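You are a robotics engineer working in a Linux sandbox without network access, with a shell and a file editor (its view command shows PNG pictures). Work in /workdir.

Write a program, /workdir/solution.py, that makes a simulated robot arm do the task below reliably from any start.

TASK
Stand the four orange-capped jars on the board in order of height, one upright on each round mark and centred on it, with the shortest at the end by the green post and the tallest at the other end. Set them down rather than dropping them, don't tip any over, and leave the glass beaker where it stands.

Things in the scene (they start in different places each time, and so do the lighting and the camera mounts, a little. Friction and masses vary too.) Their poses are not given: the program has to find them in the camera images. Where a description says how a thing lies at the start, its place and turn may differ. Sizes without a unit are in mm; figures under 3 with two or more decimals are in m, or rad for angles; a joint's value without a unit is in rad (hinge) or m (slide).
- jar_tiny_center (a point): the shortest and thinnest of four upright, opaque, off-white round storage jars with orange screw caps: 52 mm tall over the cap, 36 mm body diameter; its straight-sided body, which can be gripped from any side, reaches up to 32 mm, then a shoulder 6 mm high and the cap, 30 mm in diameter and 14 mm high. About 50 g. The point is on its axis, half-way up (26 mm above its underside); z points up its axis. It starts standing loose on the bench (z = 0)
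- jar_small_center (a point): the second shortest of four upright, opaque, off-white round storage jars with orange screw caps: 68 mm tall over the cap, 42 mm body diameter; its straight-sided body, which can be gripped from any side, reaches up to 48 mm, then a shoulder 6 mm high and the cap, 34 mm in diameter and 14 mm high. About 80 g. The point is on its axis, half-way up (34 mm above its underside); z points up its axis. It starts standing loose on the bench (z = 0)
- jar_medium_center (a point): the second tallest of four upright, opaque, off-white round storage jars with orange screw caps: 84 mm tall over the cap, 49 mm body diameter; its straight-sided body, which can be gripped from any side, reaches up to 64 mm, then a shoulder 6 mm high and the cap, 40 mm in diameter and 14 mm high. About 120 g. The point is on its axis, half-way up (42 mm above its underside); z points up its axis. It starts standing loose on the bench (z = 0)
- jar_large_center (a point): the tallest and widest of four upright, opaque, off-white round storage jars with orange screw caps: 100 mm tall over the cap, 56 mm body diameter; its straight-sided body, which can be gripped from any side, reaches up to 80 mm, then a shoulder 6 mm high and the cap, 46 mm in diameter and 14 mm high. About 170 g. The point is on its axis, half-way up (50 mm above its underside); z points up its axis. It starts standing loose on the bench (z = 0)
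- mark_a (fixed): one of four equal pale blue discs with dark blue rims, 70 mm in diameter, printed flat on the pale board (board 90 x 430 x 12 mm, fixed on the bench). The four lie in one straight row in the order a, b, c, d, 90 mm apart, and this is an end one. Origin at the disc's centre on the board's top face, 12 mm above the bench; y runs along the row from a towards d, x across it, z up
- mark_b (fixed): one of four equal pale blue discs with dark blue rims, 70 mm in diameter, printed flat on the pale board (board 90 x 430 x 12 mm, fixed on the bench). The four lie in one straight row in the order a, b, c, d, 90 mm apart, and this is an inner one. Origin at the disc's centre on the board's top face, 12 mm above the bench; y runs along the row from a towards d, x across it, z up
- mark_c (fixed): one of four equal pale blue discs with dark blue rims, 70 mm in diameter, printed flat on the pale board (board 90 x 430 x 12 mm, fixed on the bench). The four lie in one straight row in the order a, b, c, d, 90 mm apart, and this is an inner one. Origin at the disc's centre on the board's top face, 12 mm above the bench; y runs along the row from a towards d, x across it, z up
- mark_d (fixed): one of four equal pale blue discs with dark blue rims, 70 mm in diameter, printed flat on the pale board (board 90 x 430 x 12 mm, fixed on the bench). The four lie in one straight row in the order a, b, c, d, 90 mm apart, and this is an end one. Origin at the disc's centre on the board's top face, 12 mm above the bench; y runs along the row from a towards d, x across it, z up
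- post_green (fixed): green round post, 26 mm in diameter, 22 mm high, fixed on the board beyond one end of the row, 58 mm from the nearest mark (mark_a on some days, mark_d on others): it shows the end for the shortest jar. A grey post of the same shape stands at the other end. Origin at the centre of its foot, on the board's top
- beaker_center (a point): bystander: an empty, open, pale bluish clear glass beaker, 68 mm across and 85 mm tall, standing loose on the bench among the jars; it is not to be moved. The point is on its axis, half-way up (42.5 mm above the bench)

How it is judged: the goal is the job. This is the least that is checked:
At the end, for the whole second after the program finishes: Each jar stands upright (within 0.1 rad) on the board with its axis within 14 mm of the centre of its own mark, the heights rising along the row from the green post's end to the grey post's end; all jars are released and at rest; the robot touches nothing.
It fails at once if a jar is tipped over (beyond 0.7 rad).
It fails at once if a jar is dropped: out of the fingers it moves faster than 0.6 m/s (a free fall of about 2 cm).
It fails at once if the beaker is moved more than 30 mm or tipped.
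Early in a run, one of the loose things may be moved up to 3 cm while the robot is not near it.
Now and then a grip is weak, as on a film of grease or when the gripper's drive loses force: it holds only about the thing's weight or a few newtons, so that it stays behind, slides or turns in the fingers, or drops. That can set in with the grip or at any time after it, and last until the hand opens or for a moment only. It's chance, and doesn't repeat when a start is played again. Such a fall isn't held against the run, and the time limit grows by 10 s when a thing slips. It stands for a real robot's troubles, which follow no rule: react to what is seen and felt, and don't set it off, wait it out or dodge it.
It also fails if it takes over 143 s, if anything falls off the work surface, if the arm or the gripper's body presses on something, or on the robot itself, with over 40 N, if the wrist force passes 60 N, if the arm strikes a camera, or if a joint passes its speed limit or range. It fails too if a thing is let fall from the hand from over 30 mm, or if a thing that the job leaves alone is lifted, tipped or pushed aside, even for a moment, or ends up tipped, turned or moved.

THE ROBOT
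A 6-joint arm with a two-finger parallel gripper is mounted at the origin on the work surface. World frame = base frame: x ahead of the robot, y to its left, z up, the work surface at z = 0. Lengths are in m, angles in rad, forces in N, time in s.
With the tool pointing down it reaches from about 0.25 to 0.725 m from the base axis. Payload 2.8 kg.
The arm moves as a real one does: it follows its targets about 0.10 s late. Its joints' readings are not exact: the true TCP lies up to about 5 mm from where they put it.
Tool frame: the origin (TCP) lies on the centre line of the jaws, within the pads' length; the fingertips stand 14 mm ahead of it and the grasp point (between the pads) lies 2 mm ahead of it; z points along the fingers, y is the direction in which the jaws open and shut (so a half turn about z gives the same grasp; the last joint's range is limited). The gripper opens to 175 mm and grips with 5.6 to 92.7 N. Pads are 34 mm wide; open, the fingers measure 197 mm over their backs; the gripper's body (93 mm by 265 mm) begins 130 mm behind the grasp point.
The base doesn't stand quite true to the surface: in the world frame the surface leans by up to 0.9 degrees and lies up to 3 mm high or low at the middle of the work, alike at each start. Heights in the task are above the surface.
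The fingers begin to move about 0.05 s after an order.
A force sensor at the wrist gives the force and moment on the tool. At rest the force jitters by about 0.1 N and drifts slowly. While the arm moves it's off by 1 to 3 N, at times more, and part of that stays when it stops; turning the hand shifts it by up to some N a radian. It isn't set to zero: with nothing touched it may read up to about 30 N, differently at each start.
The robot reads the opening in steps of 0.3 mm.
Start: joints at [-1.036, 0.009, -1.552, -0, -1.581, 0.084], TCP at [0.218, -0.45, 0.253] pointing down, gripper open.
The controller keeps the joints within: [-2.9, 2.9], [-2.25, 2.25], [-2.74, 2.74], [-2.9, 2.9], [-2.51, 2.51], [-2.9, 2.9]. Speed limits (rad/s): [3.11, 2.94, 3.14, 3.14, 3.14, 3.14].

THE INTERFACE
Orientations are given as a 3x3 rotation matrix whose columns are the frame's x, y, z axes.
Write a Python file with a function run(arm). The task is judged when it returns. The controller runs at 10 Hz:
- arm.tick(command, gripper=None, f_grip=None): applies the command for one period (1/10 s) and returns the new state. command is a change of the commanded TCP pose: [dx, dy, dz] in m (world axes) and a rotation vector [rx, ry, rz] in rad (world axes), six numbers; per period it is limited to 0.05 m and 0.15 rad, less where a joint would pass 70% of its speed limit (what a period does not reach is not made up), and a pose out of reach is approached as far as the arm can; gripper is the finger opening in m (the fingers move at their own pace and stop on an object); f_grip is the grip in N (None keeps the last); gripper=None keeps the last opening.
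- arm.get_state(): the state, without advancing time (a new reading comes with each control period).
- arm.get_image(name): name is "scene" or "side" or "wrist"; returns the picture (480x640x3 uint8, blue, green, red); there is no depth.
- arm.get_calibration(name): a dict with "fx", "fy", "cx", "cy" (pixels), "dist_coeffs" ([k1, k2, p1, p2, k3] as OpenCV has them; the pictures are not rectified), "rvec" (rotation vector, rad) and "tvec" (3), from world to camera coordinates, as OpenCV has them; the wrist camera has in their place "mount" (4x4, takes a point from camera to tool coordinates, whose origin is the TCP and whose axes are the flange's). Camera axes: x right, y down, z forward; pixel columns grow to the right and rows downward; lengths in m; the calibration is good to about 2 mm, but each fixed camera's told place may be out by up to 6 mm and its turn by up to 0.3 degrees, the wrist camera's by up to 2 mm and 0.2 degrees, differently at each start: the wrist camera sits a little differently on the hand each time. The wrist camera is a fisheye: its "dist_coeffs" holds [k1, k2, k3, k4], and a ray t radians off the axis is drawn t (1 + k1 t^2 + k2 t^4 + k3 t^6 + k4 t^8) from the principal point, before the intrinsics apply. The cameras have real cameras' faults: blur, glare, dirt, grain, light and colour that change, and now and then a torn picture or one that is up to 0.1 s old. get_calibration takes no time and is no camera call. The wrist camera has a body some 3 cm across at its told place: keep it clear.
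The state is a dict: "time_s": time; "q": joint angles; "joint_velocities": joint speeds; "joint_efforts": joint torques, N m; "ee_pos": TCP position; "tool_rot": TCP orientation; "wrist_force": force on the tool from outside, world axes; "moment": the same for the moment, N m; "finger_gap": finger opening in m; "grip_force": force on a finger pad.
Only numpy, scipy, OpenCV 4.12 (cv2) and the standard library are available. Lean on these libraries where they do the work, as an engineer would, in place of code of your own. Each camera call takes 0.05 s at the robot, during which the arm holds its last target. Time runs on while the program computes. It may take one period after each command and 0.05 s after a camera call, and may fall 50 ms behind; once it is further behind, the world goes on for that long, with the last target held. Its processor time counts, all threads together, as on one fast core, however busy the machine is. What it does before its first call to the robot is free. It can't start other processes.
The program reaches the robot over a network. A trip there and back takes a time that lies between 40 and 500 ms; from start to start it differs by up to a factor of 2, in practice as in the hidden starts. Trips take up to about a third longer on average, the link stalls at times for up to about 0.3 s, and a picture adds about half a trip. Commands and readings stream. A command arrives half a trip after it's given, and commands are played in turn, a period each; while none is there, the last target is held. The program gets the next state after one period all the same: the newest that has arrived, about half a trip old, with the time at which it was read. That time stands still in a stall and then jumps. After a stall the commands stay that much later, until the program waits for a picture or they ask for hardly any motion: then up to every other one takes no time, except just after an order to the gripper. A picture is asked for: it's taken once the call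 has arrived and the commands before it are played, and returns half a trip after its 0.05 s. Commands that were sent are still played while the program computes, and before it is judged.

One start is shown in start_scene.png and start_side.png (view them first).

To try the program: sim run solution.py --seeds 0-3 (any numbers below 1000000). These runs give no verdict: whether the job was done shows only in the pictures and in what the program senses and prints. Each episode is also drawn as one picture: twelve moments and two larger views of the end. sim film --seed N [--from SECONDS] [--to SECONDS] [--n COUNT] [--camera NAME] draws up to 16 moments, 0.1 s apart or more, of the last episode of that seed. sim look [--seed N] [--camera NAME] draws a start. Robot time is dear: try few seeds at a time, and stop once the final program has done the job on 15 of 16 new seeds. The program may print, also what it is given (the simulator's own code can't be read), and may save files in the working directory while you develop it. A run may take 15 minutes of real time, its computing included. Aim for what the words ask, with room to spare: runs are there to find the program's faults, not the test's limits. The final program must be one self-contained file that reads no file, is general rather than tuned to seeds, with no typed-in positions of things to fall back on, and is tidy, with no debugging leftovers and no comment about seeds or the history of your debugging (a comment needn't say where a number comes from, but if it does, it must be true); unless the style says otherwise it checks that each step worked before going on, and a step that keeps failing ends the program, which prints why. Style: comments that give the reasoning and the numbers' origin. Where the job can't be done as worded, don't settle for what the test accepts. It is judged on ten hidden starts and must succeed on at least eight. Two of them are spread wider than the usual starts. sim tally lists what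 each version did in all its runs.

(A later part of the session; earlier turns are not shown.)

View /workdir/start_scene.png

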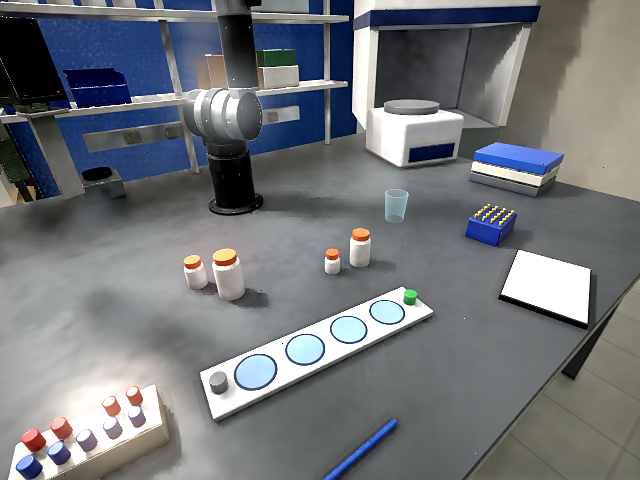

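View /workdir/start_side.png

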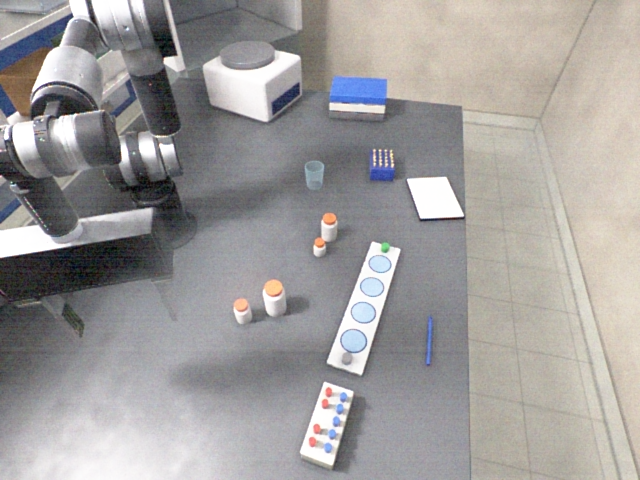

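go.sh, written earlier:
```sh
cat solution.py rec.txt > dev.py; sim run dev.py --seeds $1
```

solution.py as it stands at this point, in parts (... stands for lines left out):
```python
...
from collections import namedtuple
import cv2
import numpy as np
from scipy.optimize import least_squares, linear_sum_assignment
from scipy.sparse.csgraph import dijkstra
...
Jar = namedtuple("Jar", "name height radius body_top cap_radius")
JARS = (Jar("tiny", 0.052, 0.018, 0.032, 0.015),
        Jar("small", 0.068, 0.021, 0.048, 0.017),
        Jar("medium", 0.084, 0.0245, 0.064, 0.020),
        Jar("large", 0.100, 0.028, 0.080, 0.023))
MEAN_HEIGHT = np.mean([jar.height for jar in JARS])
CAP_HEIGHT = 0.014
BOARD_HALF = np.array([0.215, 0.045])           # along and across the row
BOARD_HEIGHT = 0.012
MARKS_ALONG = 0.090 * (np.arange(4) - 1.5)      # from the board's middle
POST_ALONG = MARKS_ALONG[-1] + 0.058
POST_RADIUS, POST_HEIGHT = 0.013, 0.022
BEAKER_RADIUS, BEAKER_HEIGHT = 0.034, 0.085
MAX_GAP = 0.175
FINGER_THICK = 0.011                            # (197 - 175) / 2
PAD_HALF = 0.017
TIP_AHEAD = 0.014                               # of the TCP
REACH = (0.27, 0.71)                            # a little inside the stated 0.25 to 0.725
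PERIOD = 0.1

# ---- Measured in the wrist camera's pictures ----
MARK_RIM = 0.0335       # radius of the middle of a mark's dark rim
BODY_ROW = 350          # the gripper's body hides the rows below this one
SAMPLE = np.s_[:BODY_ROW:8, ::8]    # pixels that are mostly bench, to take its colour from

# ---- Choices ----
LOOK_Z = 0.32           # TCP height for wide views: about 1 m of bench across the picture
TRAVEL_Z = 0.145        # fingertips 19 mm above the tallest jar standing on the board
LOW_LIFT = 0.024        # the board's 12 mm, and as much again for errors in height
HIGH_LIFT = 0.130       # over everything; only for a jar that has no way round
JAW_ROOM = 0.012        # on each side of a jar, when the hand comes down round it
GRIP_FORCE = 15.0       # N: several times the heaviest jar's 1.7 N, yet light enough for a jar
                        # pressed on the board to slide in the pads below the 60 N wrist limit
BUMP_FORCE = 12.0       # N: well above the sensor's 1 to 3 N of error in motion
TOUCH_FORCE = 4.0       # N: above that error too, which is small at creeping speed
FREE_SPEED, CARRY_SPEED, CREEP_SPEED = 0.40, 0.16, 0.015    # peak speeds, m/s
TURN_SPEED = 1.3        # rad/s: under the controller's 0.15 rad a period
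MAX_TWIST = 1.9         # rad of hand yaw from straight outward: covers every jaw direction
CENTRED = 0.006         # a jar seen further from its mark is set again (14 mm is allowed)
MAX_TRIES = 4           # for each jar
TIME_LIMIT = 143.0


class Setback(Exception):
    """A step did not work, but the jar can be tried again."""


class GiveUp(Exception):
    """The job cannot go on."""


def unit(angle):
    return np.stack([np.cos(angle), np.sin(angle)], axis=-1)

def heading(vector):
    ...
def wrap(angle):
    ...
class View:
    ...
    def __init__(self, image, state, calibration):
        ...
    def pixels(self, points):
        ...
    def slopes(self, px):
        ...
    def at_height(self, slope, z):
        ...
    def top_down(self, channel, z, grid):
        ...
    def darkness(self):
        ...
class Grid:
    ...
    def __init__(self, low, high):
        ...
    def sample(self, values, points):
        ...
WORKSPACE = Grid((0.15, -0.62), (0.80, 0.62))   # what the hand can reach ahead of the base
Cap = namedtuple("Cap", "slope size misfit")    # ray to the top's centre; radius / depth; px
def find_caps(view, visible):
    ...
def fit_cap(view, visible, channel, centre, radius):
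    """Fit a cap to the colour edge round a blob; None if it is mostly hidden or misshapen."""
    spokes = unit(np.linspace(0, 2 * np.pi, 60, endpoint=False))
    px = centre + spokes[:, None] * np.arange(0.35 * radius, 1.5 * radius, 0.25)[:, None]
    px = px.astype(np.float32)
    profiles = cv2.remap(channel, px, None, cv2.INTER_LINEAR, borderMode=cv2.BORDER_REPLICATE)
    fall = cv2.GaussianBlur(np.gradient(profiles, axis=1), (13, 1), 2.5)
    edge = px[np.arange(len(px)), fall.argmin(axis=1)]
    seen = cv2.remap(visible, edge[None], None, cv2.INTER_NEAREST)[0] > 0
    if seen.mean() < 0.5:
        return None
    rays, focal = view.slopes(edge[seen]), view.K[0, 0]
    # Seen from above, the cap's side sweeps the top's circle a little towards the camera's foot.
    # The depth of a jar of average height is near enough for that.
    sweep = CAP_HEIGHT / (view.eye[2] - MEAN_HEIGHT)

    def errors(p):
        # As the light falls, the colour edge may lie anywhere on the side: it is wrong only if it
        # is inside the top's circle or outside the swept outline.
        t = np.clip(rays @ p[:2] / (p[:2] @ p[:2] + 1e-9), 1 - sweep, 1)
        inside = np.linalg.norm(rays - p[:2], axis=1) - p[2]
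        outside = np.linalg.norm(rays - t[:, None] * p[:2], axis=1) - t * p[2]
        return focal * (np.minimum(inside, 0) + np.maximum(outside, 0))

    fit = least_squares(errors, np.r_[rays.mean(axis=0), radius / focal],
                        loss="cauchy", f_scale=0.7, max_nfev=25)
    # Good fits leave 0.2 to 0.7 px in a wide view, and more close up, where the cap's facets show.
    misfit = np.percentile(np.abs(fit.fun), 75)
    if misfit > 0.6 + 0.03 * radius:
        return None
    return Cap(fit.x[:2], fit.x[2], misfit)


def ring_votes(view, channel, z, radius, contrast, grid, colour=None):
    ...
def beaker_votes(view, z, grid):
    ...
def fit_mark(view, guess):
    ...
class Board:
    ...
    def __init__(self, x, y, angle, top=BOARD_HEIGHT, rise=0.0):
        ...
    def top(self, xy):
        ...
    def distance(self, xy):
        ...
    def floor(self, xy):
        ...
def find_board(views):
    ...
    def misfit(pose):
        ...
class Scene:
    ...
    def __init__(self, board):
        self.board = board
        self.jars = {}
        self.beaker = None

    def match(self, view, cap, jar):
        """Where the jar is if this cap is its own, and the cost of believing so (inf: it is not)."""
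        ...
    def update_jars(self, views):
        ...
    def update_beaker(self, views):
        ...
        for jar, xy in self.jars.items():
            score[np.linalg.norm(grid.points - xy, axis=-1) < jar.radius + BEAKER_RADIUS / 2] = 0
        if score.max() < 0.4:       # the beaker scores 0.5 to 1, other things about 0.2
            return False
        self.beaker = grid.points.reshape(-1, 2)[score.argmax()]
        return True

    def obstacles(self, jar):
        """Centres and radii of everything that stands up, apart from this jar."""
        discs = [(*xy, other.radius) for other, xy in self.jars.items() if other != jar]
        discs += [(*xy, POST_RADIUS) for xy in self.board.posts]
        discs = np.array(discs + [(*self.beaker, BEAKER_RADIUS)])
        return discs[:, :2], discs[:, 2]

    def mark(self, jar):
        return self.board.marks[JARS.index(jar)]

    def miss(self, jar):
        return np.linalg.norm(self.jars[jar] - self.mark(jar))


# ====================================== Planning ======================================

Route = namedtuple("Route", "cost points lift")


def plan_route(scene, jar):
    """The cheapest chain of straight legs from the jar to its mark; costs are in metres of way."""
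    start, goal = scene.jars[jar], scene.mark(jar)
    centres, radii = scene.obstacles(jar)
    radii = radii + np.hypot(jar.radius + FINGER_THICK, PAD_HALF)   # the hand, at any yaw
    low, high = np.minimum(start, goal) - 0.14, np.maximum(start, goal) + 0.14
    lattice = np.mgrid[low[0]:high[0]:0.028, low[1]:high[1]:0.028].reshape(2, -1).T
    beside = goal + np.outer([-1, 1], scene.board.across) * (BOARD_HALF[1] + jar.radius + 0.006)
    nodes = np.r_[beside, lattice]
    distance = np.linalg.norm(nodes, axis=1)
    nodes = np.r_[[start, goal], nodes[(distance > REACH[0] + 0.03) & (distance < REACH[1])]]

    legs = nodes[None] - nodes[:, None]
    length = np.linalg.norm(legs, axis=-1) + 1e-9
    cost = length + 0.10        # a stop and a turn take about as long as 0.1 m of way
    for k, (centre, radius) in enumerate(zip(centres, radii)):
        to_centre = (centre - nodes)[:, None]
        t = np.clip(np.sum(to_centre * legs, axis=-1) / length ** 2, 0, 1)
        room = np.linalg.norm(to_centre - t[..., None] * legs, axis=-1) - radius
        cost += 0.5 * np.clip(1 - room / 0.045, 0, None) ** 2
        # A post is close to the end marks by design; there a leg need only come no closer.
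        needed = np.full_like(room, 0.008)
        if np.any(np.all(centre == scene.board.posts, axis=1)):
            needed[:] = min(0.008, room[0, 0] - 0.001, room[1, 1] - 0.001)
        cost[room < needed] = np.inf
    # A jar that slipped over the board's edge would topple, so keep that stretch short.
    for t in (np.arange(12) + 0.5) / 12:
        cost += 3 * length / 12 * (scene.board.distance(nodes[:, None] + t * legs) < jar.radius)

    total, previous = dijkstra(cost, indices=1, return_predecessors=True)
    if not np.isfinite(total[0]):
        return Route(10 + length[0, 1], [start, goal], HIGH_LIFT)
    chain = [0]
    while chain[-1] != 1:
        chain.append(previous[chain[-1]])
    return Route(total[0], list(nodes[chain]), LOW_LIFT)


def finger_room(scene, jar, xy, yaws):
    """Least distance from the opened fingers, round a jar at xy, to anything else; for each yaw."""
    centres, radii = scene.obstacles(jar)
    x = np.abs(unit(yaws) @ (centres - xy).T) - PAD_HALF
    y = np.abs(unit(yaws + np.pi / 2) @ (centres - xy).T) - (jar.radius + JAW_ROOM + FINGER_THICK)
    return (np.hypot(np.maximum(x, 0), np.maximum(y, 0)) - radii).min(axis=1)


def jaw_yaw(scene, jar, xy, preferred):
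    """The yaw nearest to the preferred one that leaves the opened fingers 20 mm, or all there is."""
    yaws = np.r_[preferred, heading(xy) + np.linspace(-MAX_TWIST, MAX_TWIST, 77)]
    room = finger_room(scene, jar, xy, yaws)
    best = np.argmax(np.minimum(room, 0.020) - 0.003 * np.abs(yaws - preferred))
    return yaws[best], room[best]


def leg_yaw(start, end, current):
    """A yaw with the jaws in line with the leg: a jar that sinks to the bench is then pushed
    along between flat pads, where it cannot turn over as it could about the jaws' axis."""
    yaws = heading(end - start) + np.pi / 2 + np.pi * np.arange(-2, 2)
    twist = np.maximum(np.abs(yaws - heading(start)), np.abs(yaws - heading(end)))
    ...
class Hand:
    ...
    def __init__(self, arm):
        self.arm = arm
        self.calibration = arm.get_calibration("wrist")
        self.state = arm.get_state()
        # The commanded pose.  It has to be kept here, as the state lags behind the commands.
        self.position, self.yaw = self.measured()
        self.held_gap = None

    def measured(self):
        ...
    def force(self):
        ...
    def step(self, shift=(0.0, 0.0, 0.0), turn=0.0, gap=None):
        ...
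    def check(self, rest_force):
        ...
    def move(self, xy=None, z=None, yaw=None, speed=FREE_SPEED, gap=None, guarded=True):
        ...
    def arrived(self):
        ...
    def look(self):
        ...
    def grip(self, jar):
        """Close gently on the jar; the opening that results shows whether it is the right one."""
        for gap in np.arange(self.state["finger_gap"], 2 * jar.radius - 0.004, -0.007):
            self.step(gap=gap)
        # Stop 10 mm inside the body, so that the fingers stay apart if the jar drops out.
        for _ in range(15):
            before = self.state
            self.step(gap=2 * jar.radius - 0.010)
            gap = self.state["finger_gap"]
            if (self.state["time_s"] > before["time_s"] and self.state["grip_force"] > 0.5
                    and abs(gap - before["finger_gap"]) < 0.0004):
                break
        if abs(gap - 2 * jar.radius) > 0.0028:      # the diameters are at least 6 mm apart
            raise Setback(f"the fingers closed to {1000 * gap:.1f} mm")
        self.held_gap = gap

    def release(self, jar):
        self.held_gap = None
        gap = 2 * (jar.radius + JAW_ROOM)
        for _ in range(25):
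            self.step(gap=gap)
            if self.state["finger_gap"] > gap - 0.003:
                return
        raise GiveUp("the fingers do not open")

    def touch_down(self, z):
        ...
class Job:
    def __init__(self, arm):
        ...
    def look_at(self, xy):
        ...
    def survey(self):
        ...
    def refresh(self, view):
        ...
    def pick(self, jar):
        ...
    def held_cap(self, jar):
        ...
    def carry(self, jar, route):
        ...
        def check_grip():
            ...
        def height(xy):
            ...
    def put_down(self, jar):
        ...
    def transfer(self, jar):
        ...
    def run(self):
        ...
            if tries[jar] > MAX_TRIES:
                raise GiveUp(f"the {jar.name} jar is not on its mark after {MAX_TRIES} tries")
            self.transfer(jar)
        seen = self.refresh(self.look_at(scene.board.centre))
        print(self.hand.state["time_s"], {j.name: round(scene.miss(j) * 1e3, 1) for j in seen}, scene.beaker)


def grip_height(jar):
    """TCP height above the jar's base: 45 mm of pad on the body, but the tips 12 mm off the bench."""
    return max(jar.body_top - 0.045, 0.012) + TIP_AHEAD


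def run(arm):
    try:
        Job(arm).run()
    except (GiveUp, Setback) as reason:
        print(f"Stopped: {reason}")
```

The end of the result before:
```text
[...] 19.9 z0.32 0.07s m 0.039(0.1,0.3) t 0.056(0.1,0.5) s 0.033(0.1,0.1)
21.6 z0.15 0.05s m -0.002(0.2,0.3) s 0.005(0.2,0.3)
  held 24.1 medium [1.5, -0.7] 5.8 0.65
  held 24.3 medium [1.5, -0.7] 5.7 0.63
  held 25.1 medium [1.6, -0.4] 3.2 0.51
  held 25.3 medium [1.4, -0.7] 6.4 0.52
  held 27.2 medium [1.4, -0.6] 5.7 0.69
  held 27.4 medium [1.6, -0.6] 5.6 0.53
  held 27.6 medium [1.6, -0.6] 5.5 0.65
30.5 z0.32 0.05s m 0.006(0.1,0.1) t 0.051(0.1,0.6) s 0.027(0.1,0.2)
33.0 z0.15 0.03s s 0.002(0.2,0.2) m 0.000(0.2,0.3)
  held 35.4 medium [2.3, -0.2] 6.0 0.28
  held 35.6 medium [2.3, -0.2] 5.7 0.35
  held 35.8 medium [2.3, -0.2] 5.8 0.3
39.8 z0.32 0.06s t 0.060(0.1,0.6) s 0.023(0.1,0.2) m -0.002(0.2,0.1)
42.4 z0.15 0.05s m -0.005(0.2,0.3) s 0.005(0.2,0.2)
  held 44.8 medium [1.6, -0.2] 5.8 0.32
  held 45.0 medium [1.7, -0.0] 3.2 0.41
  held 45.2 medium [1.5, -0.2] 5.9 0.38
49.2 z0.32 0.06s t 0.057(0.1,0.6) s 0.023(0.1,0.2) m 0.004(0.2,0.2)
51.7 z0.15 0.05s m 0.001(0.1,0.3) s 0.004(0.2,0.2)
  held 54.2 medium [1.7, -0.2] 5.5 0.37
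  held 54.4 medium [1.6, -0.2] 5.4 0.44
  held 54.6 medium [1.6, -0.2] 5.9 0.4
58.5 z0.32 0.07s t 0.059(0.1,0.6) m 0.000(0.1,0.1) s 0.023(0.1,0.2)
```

```bash
cd /workdir; python3 - <<'E'
s=open('solution.py').read()
def rep(a,b):
    global s
    assert s.count(a)==1,(a,s.count(a)); s=s.replace(a,b)
rep("Cap(fit.x[:2], fit.x[2], misfit)","Cap(fit.x[:2], fit.x[2] - CAP_BLUR / focal, misfit)")
rep("SAMPLE = np.s_","CAP_BLUR = 0.3          # px by which blur makes a cap's radius read large, on average\nSAMPLE = np.s_")
rep("""    # Good fits leave 0.2 to 0.7 px in a wide view, and more close up, where the cap's facets show.
""","""    # Good fits leave up to 0.4 px in a wide view and 0.7 px close up, where a cap's facets show.
""")
rep("misfit > 0.6 + 0.03 * radius","misfit > 0.5 + 0.025 * radius")
rep("GRIP_FORCE = 15.0","GRIP_FORCE = 12.0")
rep("0.40, 0.16, 0.015 ","0.40, 0.16, 0.012 ")
rep("TIME_LIMIT = 143.0\n","LAST_START = 120.0      # s: a jar takes about 17 s and the limit is 143 s\n")
rep("""        self.beaker = None

""","""        self.beaker = None
        self.clutter = np.zeros((0, 2))

""")
a=s.index("    def obstacles"); b=s.index("# ====================================== Planning")
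s=s[:a]+'''    def find_clutter(self, views):
        """Mark the deep blue and red things that are no part of the job, such as tube racks."""
        points = []
        for v in views:
            vivid = ((v.blue - np.maximum(v.red, v.green) > 30)
                     | ((v.red - v.green > 45) & (v.green - v.blue < 5))) & (v.clear > 0)
            vivid = cv2.erode(vivid.astype(np.uint8), np.ones((4, 4)))
            px = 3 * np.argwhere(vivid[::3, ::3])[:, ::-1]
            if len(px):
                points.extend(v.at_height(v.slopes(px), MEAN_HEIGHT / 2))   # height unknown
        points = np.reshape(points, (-1, 2))
        keep = self.board.distance(points) > 0.04
        for xy in (*self.jars.values(), self.beaker):
            keep &= np.linalg.norm(points - xy, axis=1) > 0.08
        self.clutter = CLUTTER_CELL * np.unique(np.round(points[keep] / CLUTTER_CELL), axis=0)

    def obstacles(self, jar):
        """Everything that stands up, apart from this jar: centres, radii and which are loose."""
        discs = [(*xy, other.radius, 1) for other, xy in self.jars.items() if other != jar]
        discs += [(*self.beaker, BEAKER_RADIUS, 1)]
        discs += [(*xy, POST_RADIUS, 0) for xy in self.board.posts]
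        discs = np.array(discs + [(*xy, CLUTTER_CELL, 0) for xy in self.clutter])
        return discs[:, :2], discs[:, 2], discs[:, 3] > 0

    def mark(self, jar):
        return self.board.marks[JARS.index(jar)]

    def seen_mark(self, view, jar):
        """The jar's mark as this view shows it, or as surveyed if its rim cannot be made out."""
        mark = self.mark(jar)
        seen = fit_mark(view, np.r_[mark, self.board.top(mark)])
        return mark if seen is None else seen


'''+s[b:]
rep("CENTRED = 0.006 ","CLUTTER_CELL = 0.03     # other things on the bench are mapped as discs of this radius and pitch\nCENTRED = 0.006 ")
a=s.index("def plan_route"); b=s.index("def finger_room")
s=s[:a]+'''def plan_route(scene, jar):
    """The cheapest chain of straight legs from the jar to its mark; costs are in metres of way."""
    board, start, goal = scene.board, scene.jars[jar], scene.mark(jar)
    # Turning points: a lattice with space to get round a neighbour, and the spots beside the mark.
    # None is on the board, so a jar can be stood at any of them.
    low, high = np.minimum(start, goal) - 0.14, np.maximum(start, goal) + 0.14
    nodes = np.r_[goal + np.outer([-1, 1], board.across) * (BOARD_HALF[1] + jar.radius + EDGE_ROOM),
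                  np.mgrid[low[0]:high[0]:0.028, low[1]:high[1]:0.028].reshape(2, -1).T]
    distance = np.linalg.norm(nodes, axis=1)
    usable = ((REACH[0] < distance) & (distance < REACH[1])
              & (board.distance(nodes) > jar.radius + EDGE_ROOM / 2))
    nodes = np.r_[[start, goal], nodes[usable]]

    legs = nodes[None] - nodes[:, None]
    length = np.linalg.norm(legs, axis=-1) + 1e-9
    cost = length + 0.15        # a stop and a turn take about as long as 0.15 m of way
    hand_radius = np.hypot(jar.radius + FINGER_THICK, PAD_HALF)     # holds for any yaw
    for centre, radius, loose in zip(*scene.obstacles(jar)):
        to_centre = centre - nodes
        if np.linalg.norm(to_centre, axis=1).min() > radius + hand_radius + 0.045:
            continue
        squared = np.sum(to_centre ** 2, axis=1)[:, None]
        ahead = np.einsum("ik,ijk->ij", to_centre, legs) / length
        nearest = np.clip(ahead, 0, length)
        room = np.sqrt(np.abs(squared - 2 * ahead * nearest + nearest ** 2)) - radius - hand_radius
        if loose:
            # 45 mm is wanted, as the thing may have been moved by 30 mm since it was seen.
            cost += 0.5 * np.clip(1 - room / 0.045, 0, None) ** 2
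            cost[room < MIN_ROOM] = np.inf
        else:
            # A post is close to its mark by design: a leg need only come no closer than its ends.
            cost += 0.1 * np.clip(1 - room / 0.03, 0, None) ** 2
            cost[room < min(MIN_ROOM, room[0, 0] - 0.001, room[1, 1] - 0.001)] = np.inf
    # A jar that slipped over the board's edge would topple, so keep that stretch short.
    for t in (np.arange(12) + 0.5) / 12:
        cost += 4 * length / 12 * (board.distance(nodes[:, None] + t * legs) < jar.radius)

    total, previous = dijkstra(cost, indices=1, return_predecessors=True)
    if not np.isfinite(total[0]):
        return Route(100.0, [start, goal], HIGH_LIFT)
    chain = [0]
    while chain[-1] != 1:
        chain.append(previous[chain[-1]])
    points = list(nodes[chain])

    # Stop just short of the board to check the grip: a jar that hung low would hit its edge.
    last_leg = np.linspace(points[-2], goal, 200)
    stop = last_leg[np.argmax(board.distance(last_leg) < jar.radius + EDGE_ROOM)]
    if np.linalg.norm(stop - points[-2]) > 0.03:
        points.insert(-1, stop)
    return Route(total[0], points, LOW_LIFT)


'''+s[b:]
rep("GRIP_FORCE = 12.0","MIN_ROOM = 0.008        # the least by which the hand passes a thing\nEDGE_ROOM = 0.008       # between a jar and the board at the last stop before it\nGRIP_FORCE = 12.0")
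rep("REACH = (0.27, 0.71)                            # a little inside","REACH = (0.28, 0.72)                            # a little inside")
rep("""    centres, radii = scene.obstacles(jar)
    x =""","""    centres, radii, _ = scene.obstacles(jar)
    x =""")
rep("""        self.state = arm.get_state()
        # The commanded""","""        for _ in range(4):      # the arm sags by 1 mm as it starts up; let it recover
            self.state = arm.tick(np.zeros(6))
        # The commanded""")
a=s.index("    def release(self"); 
s=s[:a]+'''    def open(self, jar):
        """Set the fingers to just clear the jar."""
        self.held_gap = None
        gap = 2 * (jar.radius + JAW_ROOM)
        for _ in range(25):
            self.step(gap=gap)
            if abs(self.state["finger_gap"] - gap) < 0.003:
                return
        raise GiveUp("the fingers do not open")

    def touch_down(self, z, doubt):
        """Lower a jar that should land with the TCP at z, or up to 'doubt' sooner, until the wrist
        feels it standing.  Return whether it did; a weak grip may let the pads slide unfelt."""
        if self.position[2] > z + doubt + 0.008:
            self.move(z=z + doubt, speed=CARRY_SPEED, guarded=False)
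        rest_force = self.force()
        stride = CREEP_SPEED * PERIOD
        # Go at most 7 mm too far, as the fingertips start 12 mm above the jar's base; then wait
        # for the last readings to come back.
        for drop in [stride] * int((self.position[2] - z + 0.007) / stride) + [0.0] * 8:
            self.step((0.0, 0.0, -drop))
            if self.force()[2] - rest_force[2] > TOUCH_FORCE:
                return True
        return False


# ======================================= The job =======================================

class Job:
    def __init__(self, arm):
        self.hand = Hand(arm)
        self.scene = None

    def look_at(self, xy):
        """A wide view with xy near its middle; the camera sits 73 mm outward of the TCP."""
        bearing = heading(xy)
        distance = np.clip(np.linalg.norm(xy) - 0.04, 0.33, 0.60)
        self.hand.move(distance * unit(bearing), LOOK_Z, bearing, gap=MAX_GAP)
        return self.hand.look()

    def survey(self):
        """Sweep the reach in overlapping views, with more of them if something is still missing."""
        views, board = [], self.scene.board if self.scene else None
        for sweep in (((0.52, -0.55), (0.58, 0.0), (0.52, 0.55)),       # (distance, bearing)
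                      ((0.44, 0.9), (0.40, 0.3), (0.40, -0.3), (0.44, -0.9)),
                      ((0.64, -0.3), (0.48, 0.0), (0.64, 0.3))):
            views += [self.look_at(distance * unit(bearing)) for distance, bearing in sweep]
            board = board or find_board(views)
            if board is None:
                missing = "the board and its green post"
                continue
            self.scene = Scene(board)
            if len(self.scene.update_jars(views)) < len(JARS):
                missing = "all four jars standing upright"
            elif not self.scene.update_beaker(views):
                missing = "the beaker"
            else:
                self.scene.find_clutter(views)
                return
        raise GiveUp(f"cannot find {missing}")

    def refresh(self, view):
        """Bring the scene up to date, as things may have been moved; return the jars seen."""
        seen = self.scene.update_jars([view])
        self.scene.update_beaker([view])
        return seen

    def look_over(self, jar):
        """See the jar and its way to the mark afresh, and the beaker too if that way is near it."""
        scene = self.scene
        points = plan_route(scene, jar).points
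        view = self.look_at((points[0] + points[-1]) / 2)
        scene.update_jars([view])
        way = np.concatenate([np.linspace(a, b, 20) for a, b in zip(points, points[1:])])
        near = np.linalg.norm(way - scene.beaker, axis=1).min() < 0.12  # both radii and 40 mm
        if not scene.update_beaker([view]) and near:
            if not scene.update_beaker([self.look_at(scene.beaker)]):
                raise Lost("the beaker is not where it was seen")

    def pick(self, jar):
        """Measure the jar from just above it and grip it; return its route."""
        hand, scene = self.hand, self.scene
        xy, route = scene.jars[jar], plan_route(scene, jar)
        yaw, _ = jaw_yaw(scene, jar, xy, leg_yaw(*route.points[:2], hand.yaw))
        # The second view is from elsewhere, in case glare or dirt spoils the first.
        for shift in (0.0, -0.05):
            hand.move(xy + shift * unit(yaw), TRAVEL_Z, yaw, gap=MAX_GAP)
            if jar in self.refresh(hand.look()):
                break
        else:
            raise Lost("it is not where it was seen")
        xy, route = scene.jars[jar], plan_route(scene, jar)
        yaw, room = jaw_yaw(scene, jar, xy, hand.yaw)
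        if room < MIN_ROOM / 2:
            raise Setback("there is no room for the fingers")
        hand.move(xy, yaw=yaw, gap=2 * (jar.radius + JAW_ROOM))
        hand.open(jar)
        hand.move(z=scene.board.floor(xy) + grip_height(jar), speed=FREE_SPEED / 2)
        hand.grip(jar)
        return route

    def look_in_hand(self, jar, seat=None):
        """Return a view, the held cap's offset from the TCP, and its seat in the fingers.

        The seat is where the cap's edge furthest from the camera appears.  That edge is sharp in
        any light, and it shifts by 1 mm for about 2 mm that the jar sinks, or if the jar turns.
        """
        for _ in range(2):      # a picture may be torn
            view = self.hand.look()
            z = view.tcp[2] - grip_height(jar) + jar.height
            for cap in find_caps(view, view.frame):     # a held cap hides the fingertips
                offset = view.at_height(cap.slope, z) - view.tcp[:2]
                edge = offset @ unit(self.hand.yaw) - cap.size * (view.eye[2] - z)
                if np.linalg.norm(offset) < 0.02 and seat is not None: print(f"   t {self.hand.state['time_s']:.1f} seat {(edge-seat)*1e3:.1f} off {np.round(offset*1e3,1)} gf {self.hand.state['grip_force']:.1f}")#DBG
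                if np.linalg.norm(offset) < 0.012 and (seat is None or abs(edge - seat) < 0.003):
                    return view, offset, edge
        raise Setback("it has slipped in the fingers")

    def carry(self, jar, route):
        """Take the gripped jar to just above its mark, checking its seat at every stop."""
        hand, scene = self.hand, self.scene
        low = route.lift == LOW_LIFT

        def height(xy, lift):
            return scene.board.top(xy) - BOARD_HEIGHT + lift + grip_height(jar)

        _, _, seat = self.look_in_hand(jar)
        hand.move(z=height(route.points[0], route.lift), speed=CARRY_SPEED)
        view, offset, _ = self.look_in_hand(jar, seat)
        for start, end in zip(route.points, route.points[1:]):
            yaw = leg_yaw(start, end, hand.yaw)
            # A high leg is never broken off: there may be nowhere under it to stand the jar.
            if np.linalg.norm(end - start) > 0.02 and abs(yaw - hand.yaw) > 0.1:
                hand.move(yaw=yaw, guarded=low)
            hand.move(end, height(end, route.lift), speed=CARRY_SPEED, guarded=low)
            view, offset, _ = self.look_in_hand(jar, seat)
        mark = scene.mark(jar)
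        yaw, _ = jaw_yaw(scene, jar, mark, hand.yaw)
        if yaw != hand.yaw or not low:
            hand.move(yaw=yaw)
            hand.move(z=height(mark, LOW_LIFT), speed=CARRY_SPEED)
            view, offset, _ = self.look_in_hand(jar, seat)
        # The rim and the cap are in the same picture, so the errors of arm and camera cancel.
        print("   mark corr", np.round((scene.seen_mark(view, jar) - mark) * 1e3, 1))#DBG
        hand.move(scene.seen_mark(view, jar) - offset, speed=CARRY_SPEED)

    def let_go(self, jar, doubt):
        """Stand the jar, if one was gripped, where the hand is; then open and rise clear."""
        hand = self.hand
        if hand.held_gap is not None:
            xy = hand.position[:2]
            felt = hand.touch_down(self.scene.board.floor(xy) + grip_height(jar), doubt)
            print(f"   touch {felt} {(hand.state['ee_pos'][2]-self.scene.board.floor(xy) - grip_height(jar))*1e3:.1f} at {np.round(hand.position[:2],3)}")#DBG
            if not felt:
                print(f"{jar.name} jar: its landing was not felt")
            self.scene.jars[jar] = xy
        if hand.position[2] < TRAVEL_Z:
            hand.open(jar)
            hand.move(z=TRAVEL_Z, speed=FREE_SPEED / 2, guarded=False)

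    def transfer(self, jar):
        """One try at taking a jar to its mark; return whether it got there."""
        try:
            self.look_over(jar)
            route = self.pick(jar)
            print(f"{self.hand.state['time_s']:.1f} {jar.name} gap {self.hand.held_gap*1e3:.1f} route {route.cost:.2f} {np.round(route.points,3).tolist()} lift {route.lift} beaker {np.round(self.scene.beaker,3)}")#DBG
            self.carry(jar, route)
        except Setback as setback:
            print(f"{jar.name} jar, at {self.hand.state['time_s']:.1f} s: {setback}")
            # A jar that has slipped can hang as much as 65 mm low, by the top of its cap.
            self.let_go(jar, doubt=0.065)
            if isinstance(setback, Lost):
                self.survey()
            return False
        self.let_go(jar, doubt=0.007)
        return True

    def inspect(self):
        """How far each jar's cap is from the middle of its mark's rim; inf if it is not seen."""
        scene, misses = self.scene, dict.fromkeys(JARS, np.inf)
        for along in (0.0, *MARKS_ALONG[[0, -1]]):      # further views only to settle a doubt
            view = self.look_at(scene.board.centre + along * scene.board.along)
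            for jar in self.refresh(view):
                miss = np.linalg.norm(scene.jars[jar] - scene.seen_mark(view, jar))
                misses[jar] = min(misses[jar], miss)
            if max(misses.values()) <= CENTRED:
                break
        return misses

    def run(self):
        self.survey()
        print("board", np.round(self.scene.board.pose, 4).tolist(), {j.name: np.round(p, 3).tolist() for j, p in self.scene.jars.items()}, self.scene.beaker, len(self.scene.clutter))#DBG
        left, tries = list(JARS), dict.fromkeys(JARS, 0)
        while left:
            # The jar with the freest way goes first, which clears the way for the others.
            jar = min(left, key=lambda j: plan_route(self.scene, j).cost + 0.3 * tries[j])
            if tries[jar] == MAX_TRIES:
                raise GiveUp(f"the {jar.name} jar is not on its mark after {MAX_TRIES} tries")
            tries[jar] += 1
            if self.transfer(jar):
                left.remove(jar)
            if not left:
                misses = self.inspect()
                print("Off centre (mm):", ", ".join(f"{j.name} {1000 * misses[j]:.1f}" for j in JARS))
                left = [jar for jar in JARS if misses[jar] > CENTRED]
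                if left and self.hand.state["time_s"] > LAST_START:
                    raise GiveUp("there is no time left to set a jar again")
        print("Done: the four jars stand on their marks.")


def run(arm):
    try:
        Job(arm).run()
    except (GiveUp, Setback) as reason:
        print(f"Stopped: {reason}")
'''
rep("def finger_room",'''def grip_height(jar):
    """TCP height above the jar's base: the pads cover 45 mm of the body, which puts them about
    its centre of mass, but the fingertips stay at least 12 mm off the bench."""
    return max(jar.body_top - 0.045, 0.012) + TIP_AHEAD


def finger_room''')
rep('''class GiveUp''','''class Lost(Setback):
    """A thing is not where or what it was thought to be: the bench has to be surveyed again."""


class GiveUp''')
rep('raise Setback(f"the fingers closed','raise Lost(f"the fingers closed')
open('solution.py','w').write(s)
E
cat > t7.py <<'E'
from solution import *
import pickle,glob,time,sys
T=[]
for f in sys.argv[1:]:
    D=pickle.load(open(f,'rb'))
    V=[View(im,s,D['cal']['wrist']) for n,im,s in D['im'] if n=='wrist'][:3]
    s=Scene(find_board(V)); s.update_jars(V); s.update_beaker(V); s.find_clutter(V)
    G=WORKSPACE; im=np.max([ (lambda p:p[0]*p[1][...,None])(v.top_down(np.dstack([v.blue,v.green,v.red]),.03,G)) for v in V],axis=0).astype(np.uint8)
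    P=lambda p:tuple(((p-G.corner)/G.step).astype(int).tolist())
    for c,r,l in zip(*s.obstacles(None)): cv2.circle(im,P(c),int(r/G.step),(0,255,255))
    t=time.time()
    for j in s.jars:
        r=plan_route(s,j); cv2.polylines(im,[np.array([P(p) for p in r.points])],0,(0,255,0) if r.lift<.1 else (0,0,255))
    print(time.time()-t); T.append(im)
cv2.imwrite('m.png',np.hstack(T))
E
python3 t7.py data/r*; sh go.sh 3-6
```

View /workdir/m.png

```text
0.23806214332580566
0.20324134826660156
seed 3: ran (74.57 s, 2.48 s of it while the program computed)
  peaks (forces smoothed over 0.04 s; joint_speed as a share of its limit): {'wrist_N': 17.87, 'joint_speed': 0.47}
  printed:
    board [0.6635, -0.0273, 1.6596, 0.0091, -0.0045] {'tiny': [0.459, -0.358], 'small': [0.549, 0.071], 'medium': [0.513, -0.108], 'large': [0.439, 0.065]} [0.458 0.332] 13
    13.5 medium gap 48.8 route 0.67 [[0.512, -0.109], [0.588, -0.044], [0.66, 0.017]] lift 0.024 beaker [0.458 0.332]
       t 14.8 seat 0.0 off [-0.8 -0.5] gf 12.0
       t 16.4 seat 0.3 off [-0.5 -0.6] gf 12.0
       t 18.0 seat 0.3 off [-0.6 -0.7] gf 12.0
       mark corr [-1.9  0.9]
       touch True 0.3 at [0.658 0.019]
    27.3 small gap 41.7 route 0.87 [[0.549, 0.071], [0.577, -0.072], [0.668, -0.072]] lift 0.024 beaker [0.458 0.332]
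       t 28.6 seat -0.1 off [ 0.7 -0.9] gf 12.0
       t 30.5 seat 0.1 off [ 0.9 -0.8] gf 12.0
       t 34.0 seat -0.2 off [0.5 0.4] gf 12.0
       mark corr [-0.3  2.2]
       touch True 0.3 at [ 0.667 -0.07 ]
    45.0 large gap 55.4 route 0.88 [[0.437, 0.064], [0.572, 0.091], [0.652, 0.107]] lift 0.024 beaker [0.459 0.331]
       t 46.3 seat -0.1 off [-1.  -0.6] gf 12.0
       t 48.2 seat -0.2 off [-0.9 -0.5] gf 12.0
       t 49.7 seat 1.0 off [-0.9 -1.5] gf 12.0
       mark corr [-2.4  1.1]
       touch True 0.0 at [0.65 0.11]
    60.0 tiny gap 35.5 route 0.95 [[0.44, -0.357], [0.608, -0.161], [0.676, -0.162]] lift 0.024 beaker [0.459 0.331]
       t 61.2 seat 0.0 off [-0.8 -0.4] gf 12.0
       t 64.3 seat -0.3 off [-0.9 -0.3] gf 12.0
       t 67.2 seat 0.6 off [-1.2 -0.3] gf 12.0
       mark corr [-1.7  1.8]
       touch True 0.4 at [ 0.675 -0.16 ]
    Off centre (mm): tiny 2.2, small 1.4, medium 0.7, large 0.7
    Done: the four jars stand on their marks.
    data/r0.30643.pkl
seed 4: ran (76.92 s, 2.67 s of it while the program computed)
  peaks (forces smoothed over 0.04 s; joint_speed as a share of its limit): {'wrist_N': 18.97, 'joint_speed': 0.45}
  printed:
    board [0.6658, 0.0793, 5.0395, 0.0048, -0.0013] {'small': [0.511, 0.23], 'tiny': [0.434, -0.223], 'large': [0.522, -0.077], 'medium': [0.56, -0.182]} [0.45  0.298] 17
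    13.0 large gap 55.9 route 0.75 [[0.52, -0.077], [0.628, -0.061], [0.709, -0.049]] lift 0.024 beaker [0.45  0.298]
       t 14.1 seat -0.1 off [-0.8  0.1] gf 12.0
       t 15.6 seat -0.5 off [-0.7  0.4] gf 12.0
       t 17.0 seat 0.3 off [-0.6 -0.1] gf 12.0
       mark corr [-2.6  1.7]
       touch True 0.1 at [ 0.707 -0.047]
    27.0 small gap 41.7 route 0.93 [[0.511, 0.229], [0.539, 0.122], [0.573, 0.122], [0.651, 0.122]] lift 0.024 beaker [0.45  0.296]
       t 28.1 seat 0.1 off [-0.1 -0.7] gf 12.0
       t 30.4 seat -0.0 off [ 0.2 -0.7] gf 12.0
       t 33.1 seat -0.2 off [ 0.7 -0.3] gf 12.0
       t 34.5 seat 0.2 off [0.6 0.1] gf 12.0
       mark corr [-0.4  1.9]
       touch True 1.4 at [0.65  0.124]
    45.0 medium gap 48.8 route 1.09 [[0.559, -0.181], [0.607, 0.012], [0.68, 0.037]] lift 0.024 beaker [0.45  0.296]
       t 46.0 seat -0.1 off [-0.3 -0.5] gf 12.0
       t 48.4 seat 0.2 off [-0.4 -0.5] gf 12.0
       t 51.4 seat 1.0 off [-0.4 -0.4] gf 12.0
       mark corr [-2.1  1.1]
       touch True -1.0 at [0.679 0.038]
    61.6 tiny gap 35.5 route 1.09 [[0.425, -0.207], [0.555, 0.184], [0.622, 0.207]] lift 0.024 beaker [0.451 0.295]
       t 62.6 seat -0.0 off [ 0.  -0.4] gf 12.0
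       t 67.0 seat 0.2 off [-0.4 -0.5] gf 12.0
       t 69.7 seat 0.5 off [-0.7 -0.3] gf 12.0
       mark corr [-1.3  0.1]
       touch True -2.4 at [0.622 0.208]
    Off centre (mm): tiny 1.2, small 2.5, medium 1.6, large 2.8
    Done: the four jars stand on their marks.
    data/r0.31131.pkl
seed 5: ran (101.77 s, 3.4 s of it while the program computed)
  peaks (forces smoothed over 0.04 s; joint_speed as a share of its limit): {'wrist_N': 22.74, 'joint_speed': 0.52}
  printed:
    board [0.6875, -0.0603, 1.4888, 0.0057, -0.0088] {'tiny': [0.412, 0.266], 'large': [0.425, 0.349], 'small': [0.505, -0.146], 'medium': [0.453, -0.03]} [ 0.458 -0.254] 13
    14.0 small gap 41.7 route 0.61 [[0.521, -0.16], [0.608, -0.131], [0.684, -0.105]] lift 0.024 beaker [ 0.456 -0.254]
       t 15.3 seat 0.0 off [-1.4  0.1] gf 12.0
       t 16.8 seat 1.8 off [-1.2 -1.3] gf 12.0
       t 18.1 seat 2.2 off [-1.1 -1.5] gf 12.0
       mark corr [-3.8  1.7]
       touch True 4.2 at [ 0.681 -0.102]
    28.7 medium gap 48.6 route 0.71 [[0.45, -0.032], [0.614, -0.021], [0.691, -0.015]] lift 0.024 beaker [ 0.457 -0.253]
       t 30.0 seat -0.0 off [-1.2  0.6] gf 12.0
       t 32.1 seat 0.0 off [-1.1  0.6] gf 12.0
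       t 33.5 seat 0.9 off [-1.2  0. ] gf 12.0
       mark corr [-4.4  1.9]
       touch True 0.4 at [ 0.688 -0.014]
    45.5 tiny gap 35.5 route 1.30 [[0.412, 0.267], [0.608, -0.195], [0.676, -0.195]] lift 0.024 beaker [ 0.456 -0.252]
       t 46.8 seat 0.1 off [ 0.8 -0.8] gf 12.0
       t 52.9 seat 0.1 off [ 0.3 -0.9] gf 12.0
       t 56.1 seat -0.1 off [ 1.3 -0. ] gf 12.0
       mark corr [-1.4  5.6]
       touch True -0.9 at [ 0.674 -0.189]
    66.9 large gap 55.9 route 1.24 [[0.424, 0.349], [0.564, 0.102], [0.619, 0.091], [0.699, 0.074]] lift 0.024 beaker [ 0.456 -0.252]
    large jar, at 67.5 s: it has slipped in the fingers
       touch True 0.5 at [0.424 0.349]
    75.9 large gap 55.9 route 1.23 [[0.427, 0.349], [0.595, 0.102], [0.699, 0.074]] lift 0.024 beaker [ 0.456 -0.252]
    large jar, at 76.5 s: it has slipped in the fingers
       touch True 0.5 at [0.427 0.349]
    84.6 large gap 55.9 route 1.24 [[0.429, 0.349], [0.541, 0.102], [0.619, 0.088], [0.699, 0.074]] lift 0.024 beaker [ 0.456 -0.252]
       t 85.9 seat -0.1 off [ 0.3 -0.8] gf 12.0
       t 89.8 seat -0.3 off [ 0.  -0.9] gf 12.0
       t 92.9 seat -0.7 off [ 1.3 -0.6] gf 12.0
       t 94.3 seat 0.0 off [ 0.9 -0.2] gf 12.0
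       mark corr [-1.9  4.1]
       touch True -0.1 at [0.696 0.079]
    Off centre (mm): tiny 1.8, small 2.4, medium 1.4, large 3.0
    Done: the four jars stand on their marks.
    data/r0.32478.pkl
seed 6: ran (76.77 s, 3.96 s of it while the program computed)
  peaks (forces smoothed over 0.04 s; joint_speed as a share of its limit): {'wrist_N': 18.08, 'joint_speed': 0.49}
  printed:
    board [0.6622, 0.0917, 1.4297, 0.0089, -0.0063] {'large': [0.43, -0.31], 'medium': [0.539, -0.264], 'small': [0.547, 0.2], 'tiny': [0.557, 0.083]} [0.41  0.036] 14
    13.7 tiny gap 35.5 route 0.66 [[0.54, 0.075], [0.582, 0.028], [0.643, -0.042]] lift 0.024 beaker [0.407 0.035]
       t 14.7 seat 0.2 off [ 1.2 -0.7] gf 12.0
       t 15.8 seat 0.2 off [ 1.5 -0.6] gf 12.0
       t 17.2 seat 0.7 off [ 1.8 -0.5] gf 12.0
       t 18.2 seat 0.9 off [2.  0.2] gf 12.0
       mark corr [0.2 0.8]
       touch True 0.1 at [ 0.641 -0.041]
    27.5 small gap 41.5 route 0.73 [[0.547, 0.2], [0.594, 0.135], [0.656, 0.047]] lift 0.024 beaker [0.408 0.036]
       t 28.5 seat -0.2 off [ 0.9 -1. ] gf 12.0
       t 29.6 seat -0.0 off [ 0.9 -1. ] gf 12.0
       t 31.2 seat 0.4 off [ 1.1 -0.7] gf 12.0
       mark corr [-0.7  0.3]
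       touch True 0.5 at [0.654 0.048]
    40.1 medium gap 48.6 route 1.15 [[0.541, -0.263], [0.541, 0.157], [0.592, 0.149], [0.669, 0.136]] lift 0.024 beaker [0.407 0.035]
       t 41.1 seat 0.0 off [ 0.4 -1.4] gf 12.0
       t 45.7 seat 0.3 off [ 0.3 -1.3] gf 12.0
       t 48.8 seat 0.4 off [1.4 0.2] gf 12.0
       t 50.0 seat 0.7 off [1.3 0.3] gf 12.0
       mark corr [-0.1  1.1]
       touch True 1.0 at [0.667 0.137]
    60.0 large gap 55.4 route 1.46 [[0.43, -0.31], [0.598, 0.25], [0.681, 0.225]] lift 0.024 beaker [0.408 0.036]
       t 61.0 seat 2.0 off [ 1.5 -2.1] gf 12.0
       t 67.1 seat 2.3 off [ 1. -2.] gf 12.0
       t 70.8 seat 2.7 off [2.  1.1] gf 12.0
       mark corr [-0.4  0.8]
       touch True 3.9 at [0.679 0.225]
    Off centre (mm): tiny 0.6, small 1.1, medium 2.4, large 4.5
    Done: the four jars stand on their marks.
    data/r0.32726.pkl
seed 3 drawn, picture: /workdir/pics/film_13_3.png
seed 4 drawn, picture: /workdir/pics/film_13_4.png
seed 5 drawn, picture: /workdir/pics/film_13_5.png
seed 6 drawn, picture: /workdir/pics/film_13_6.png
4 run
```

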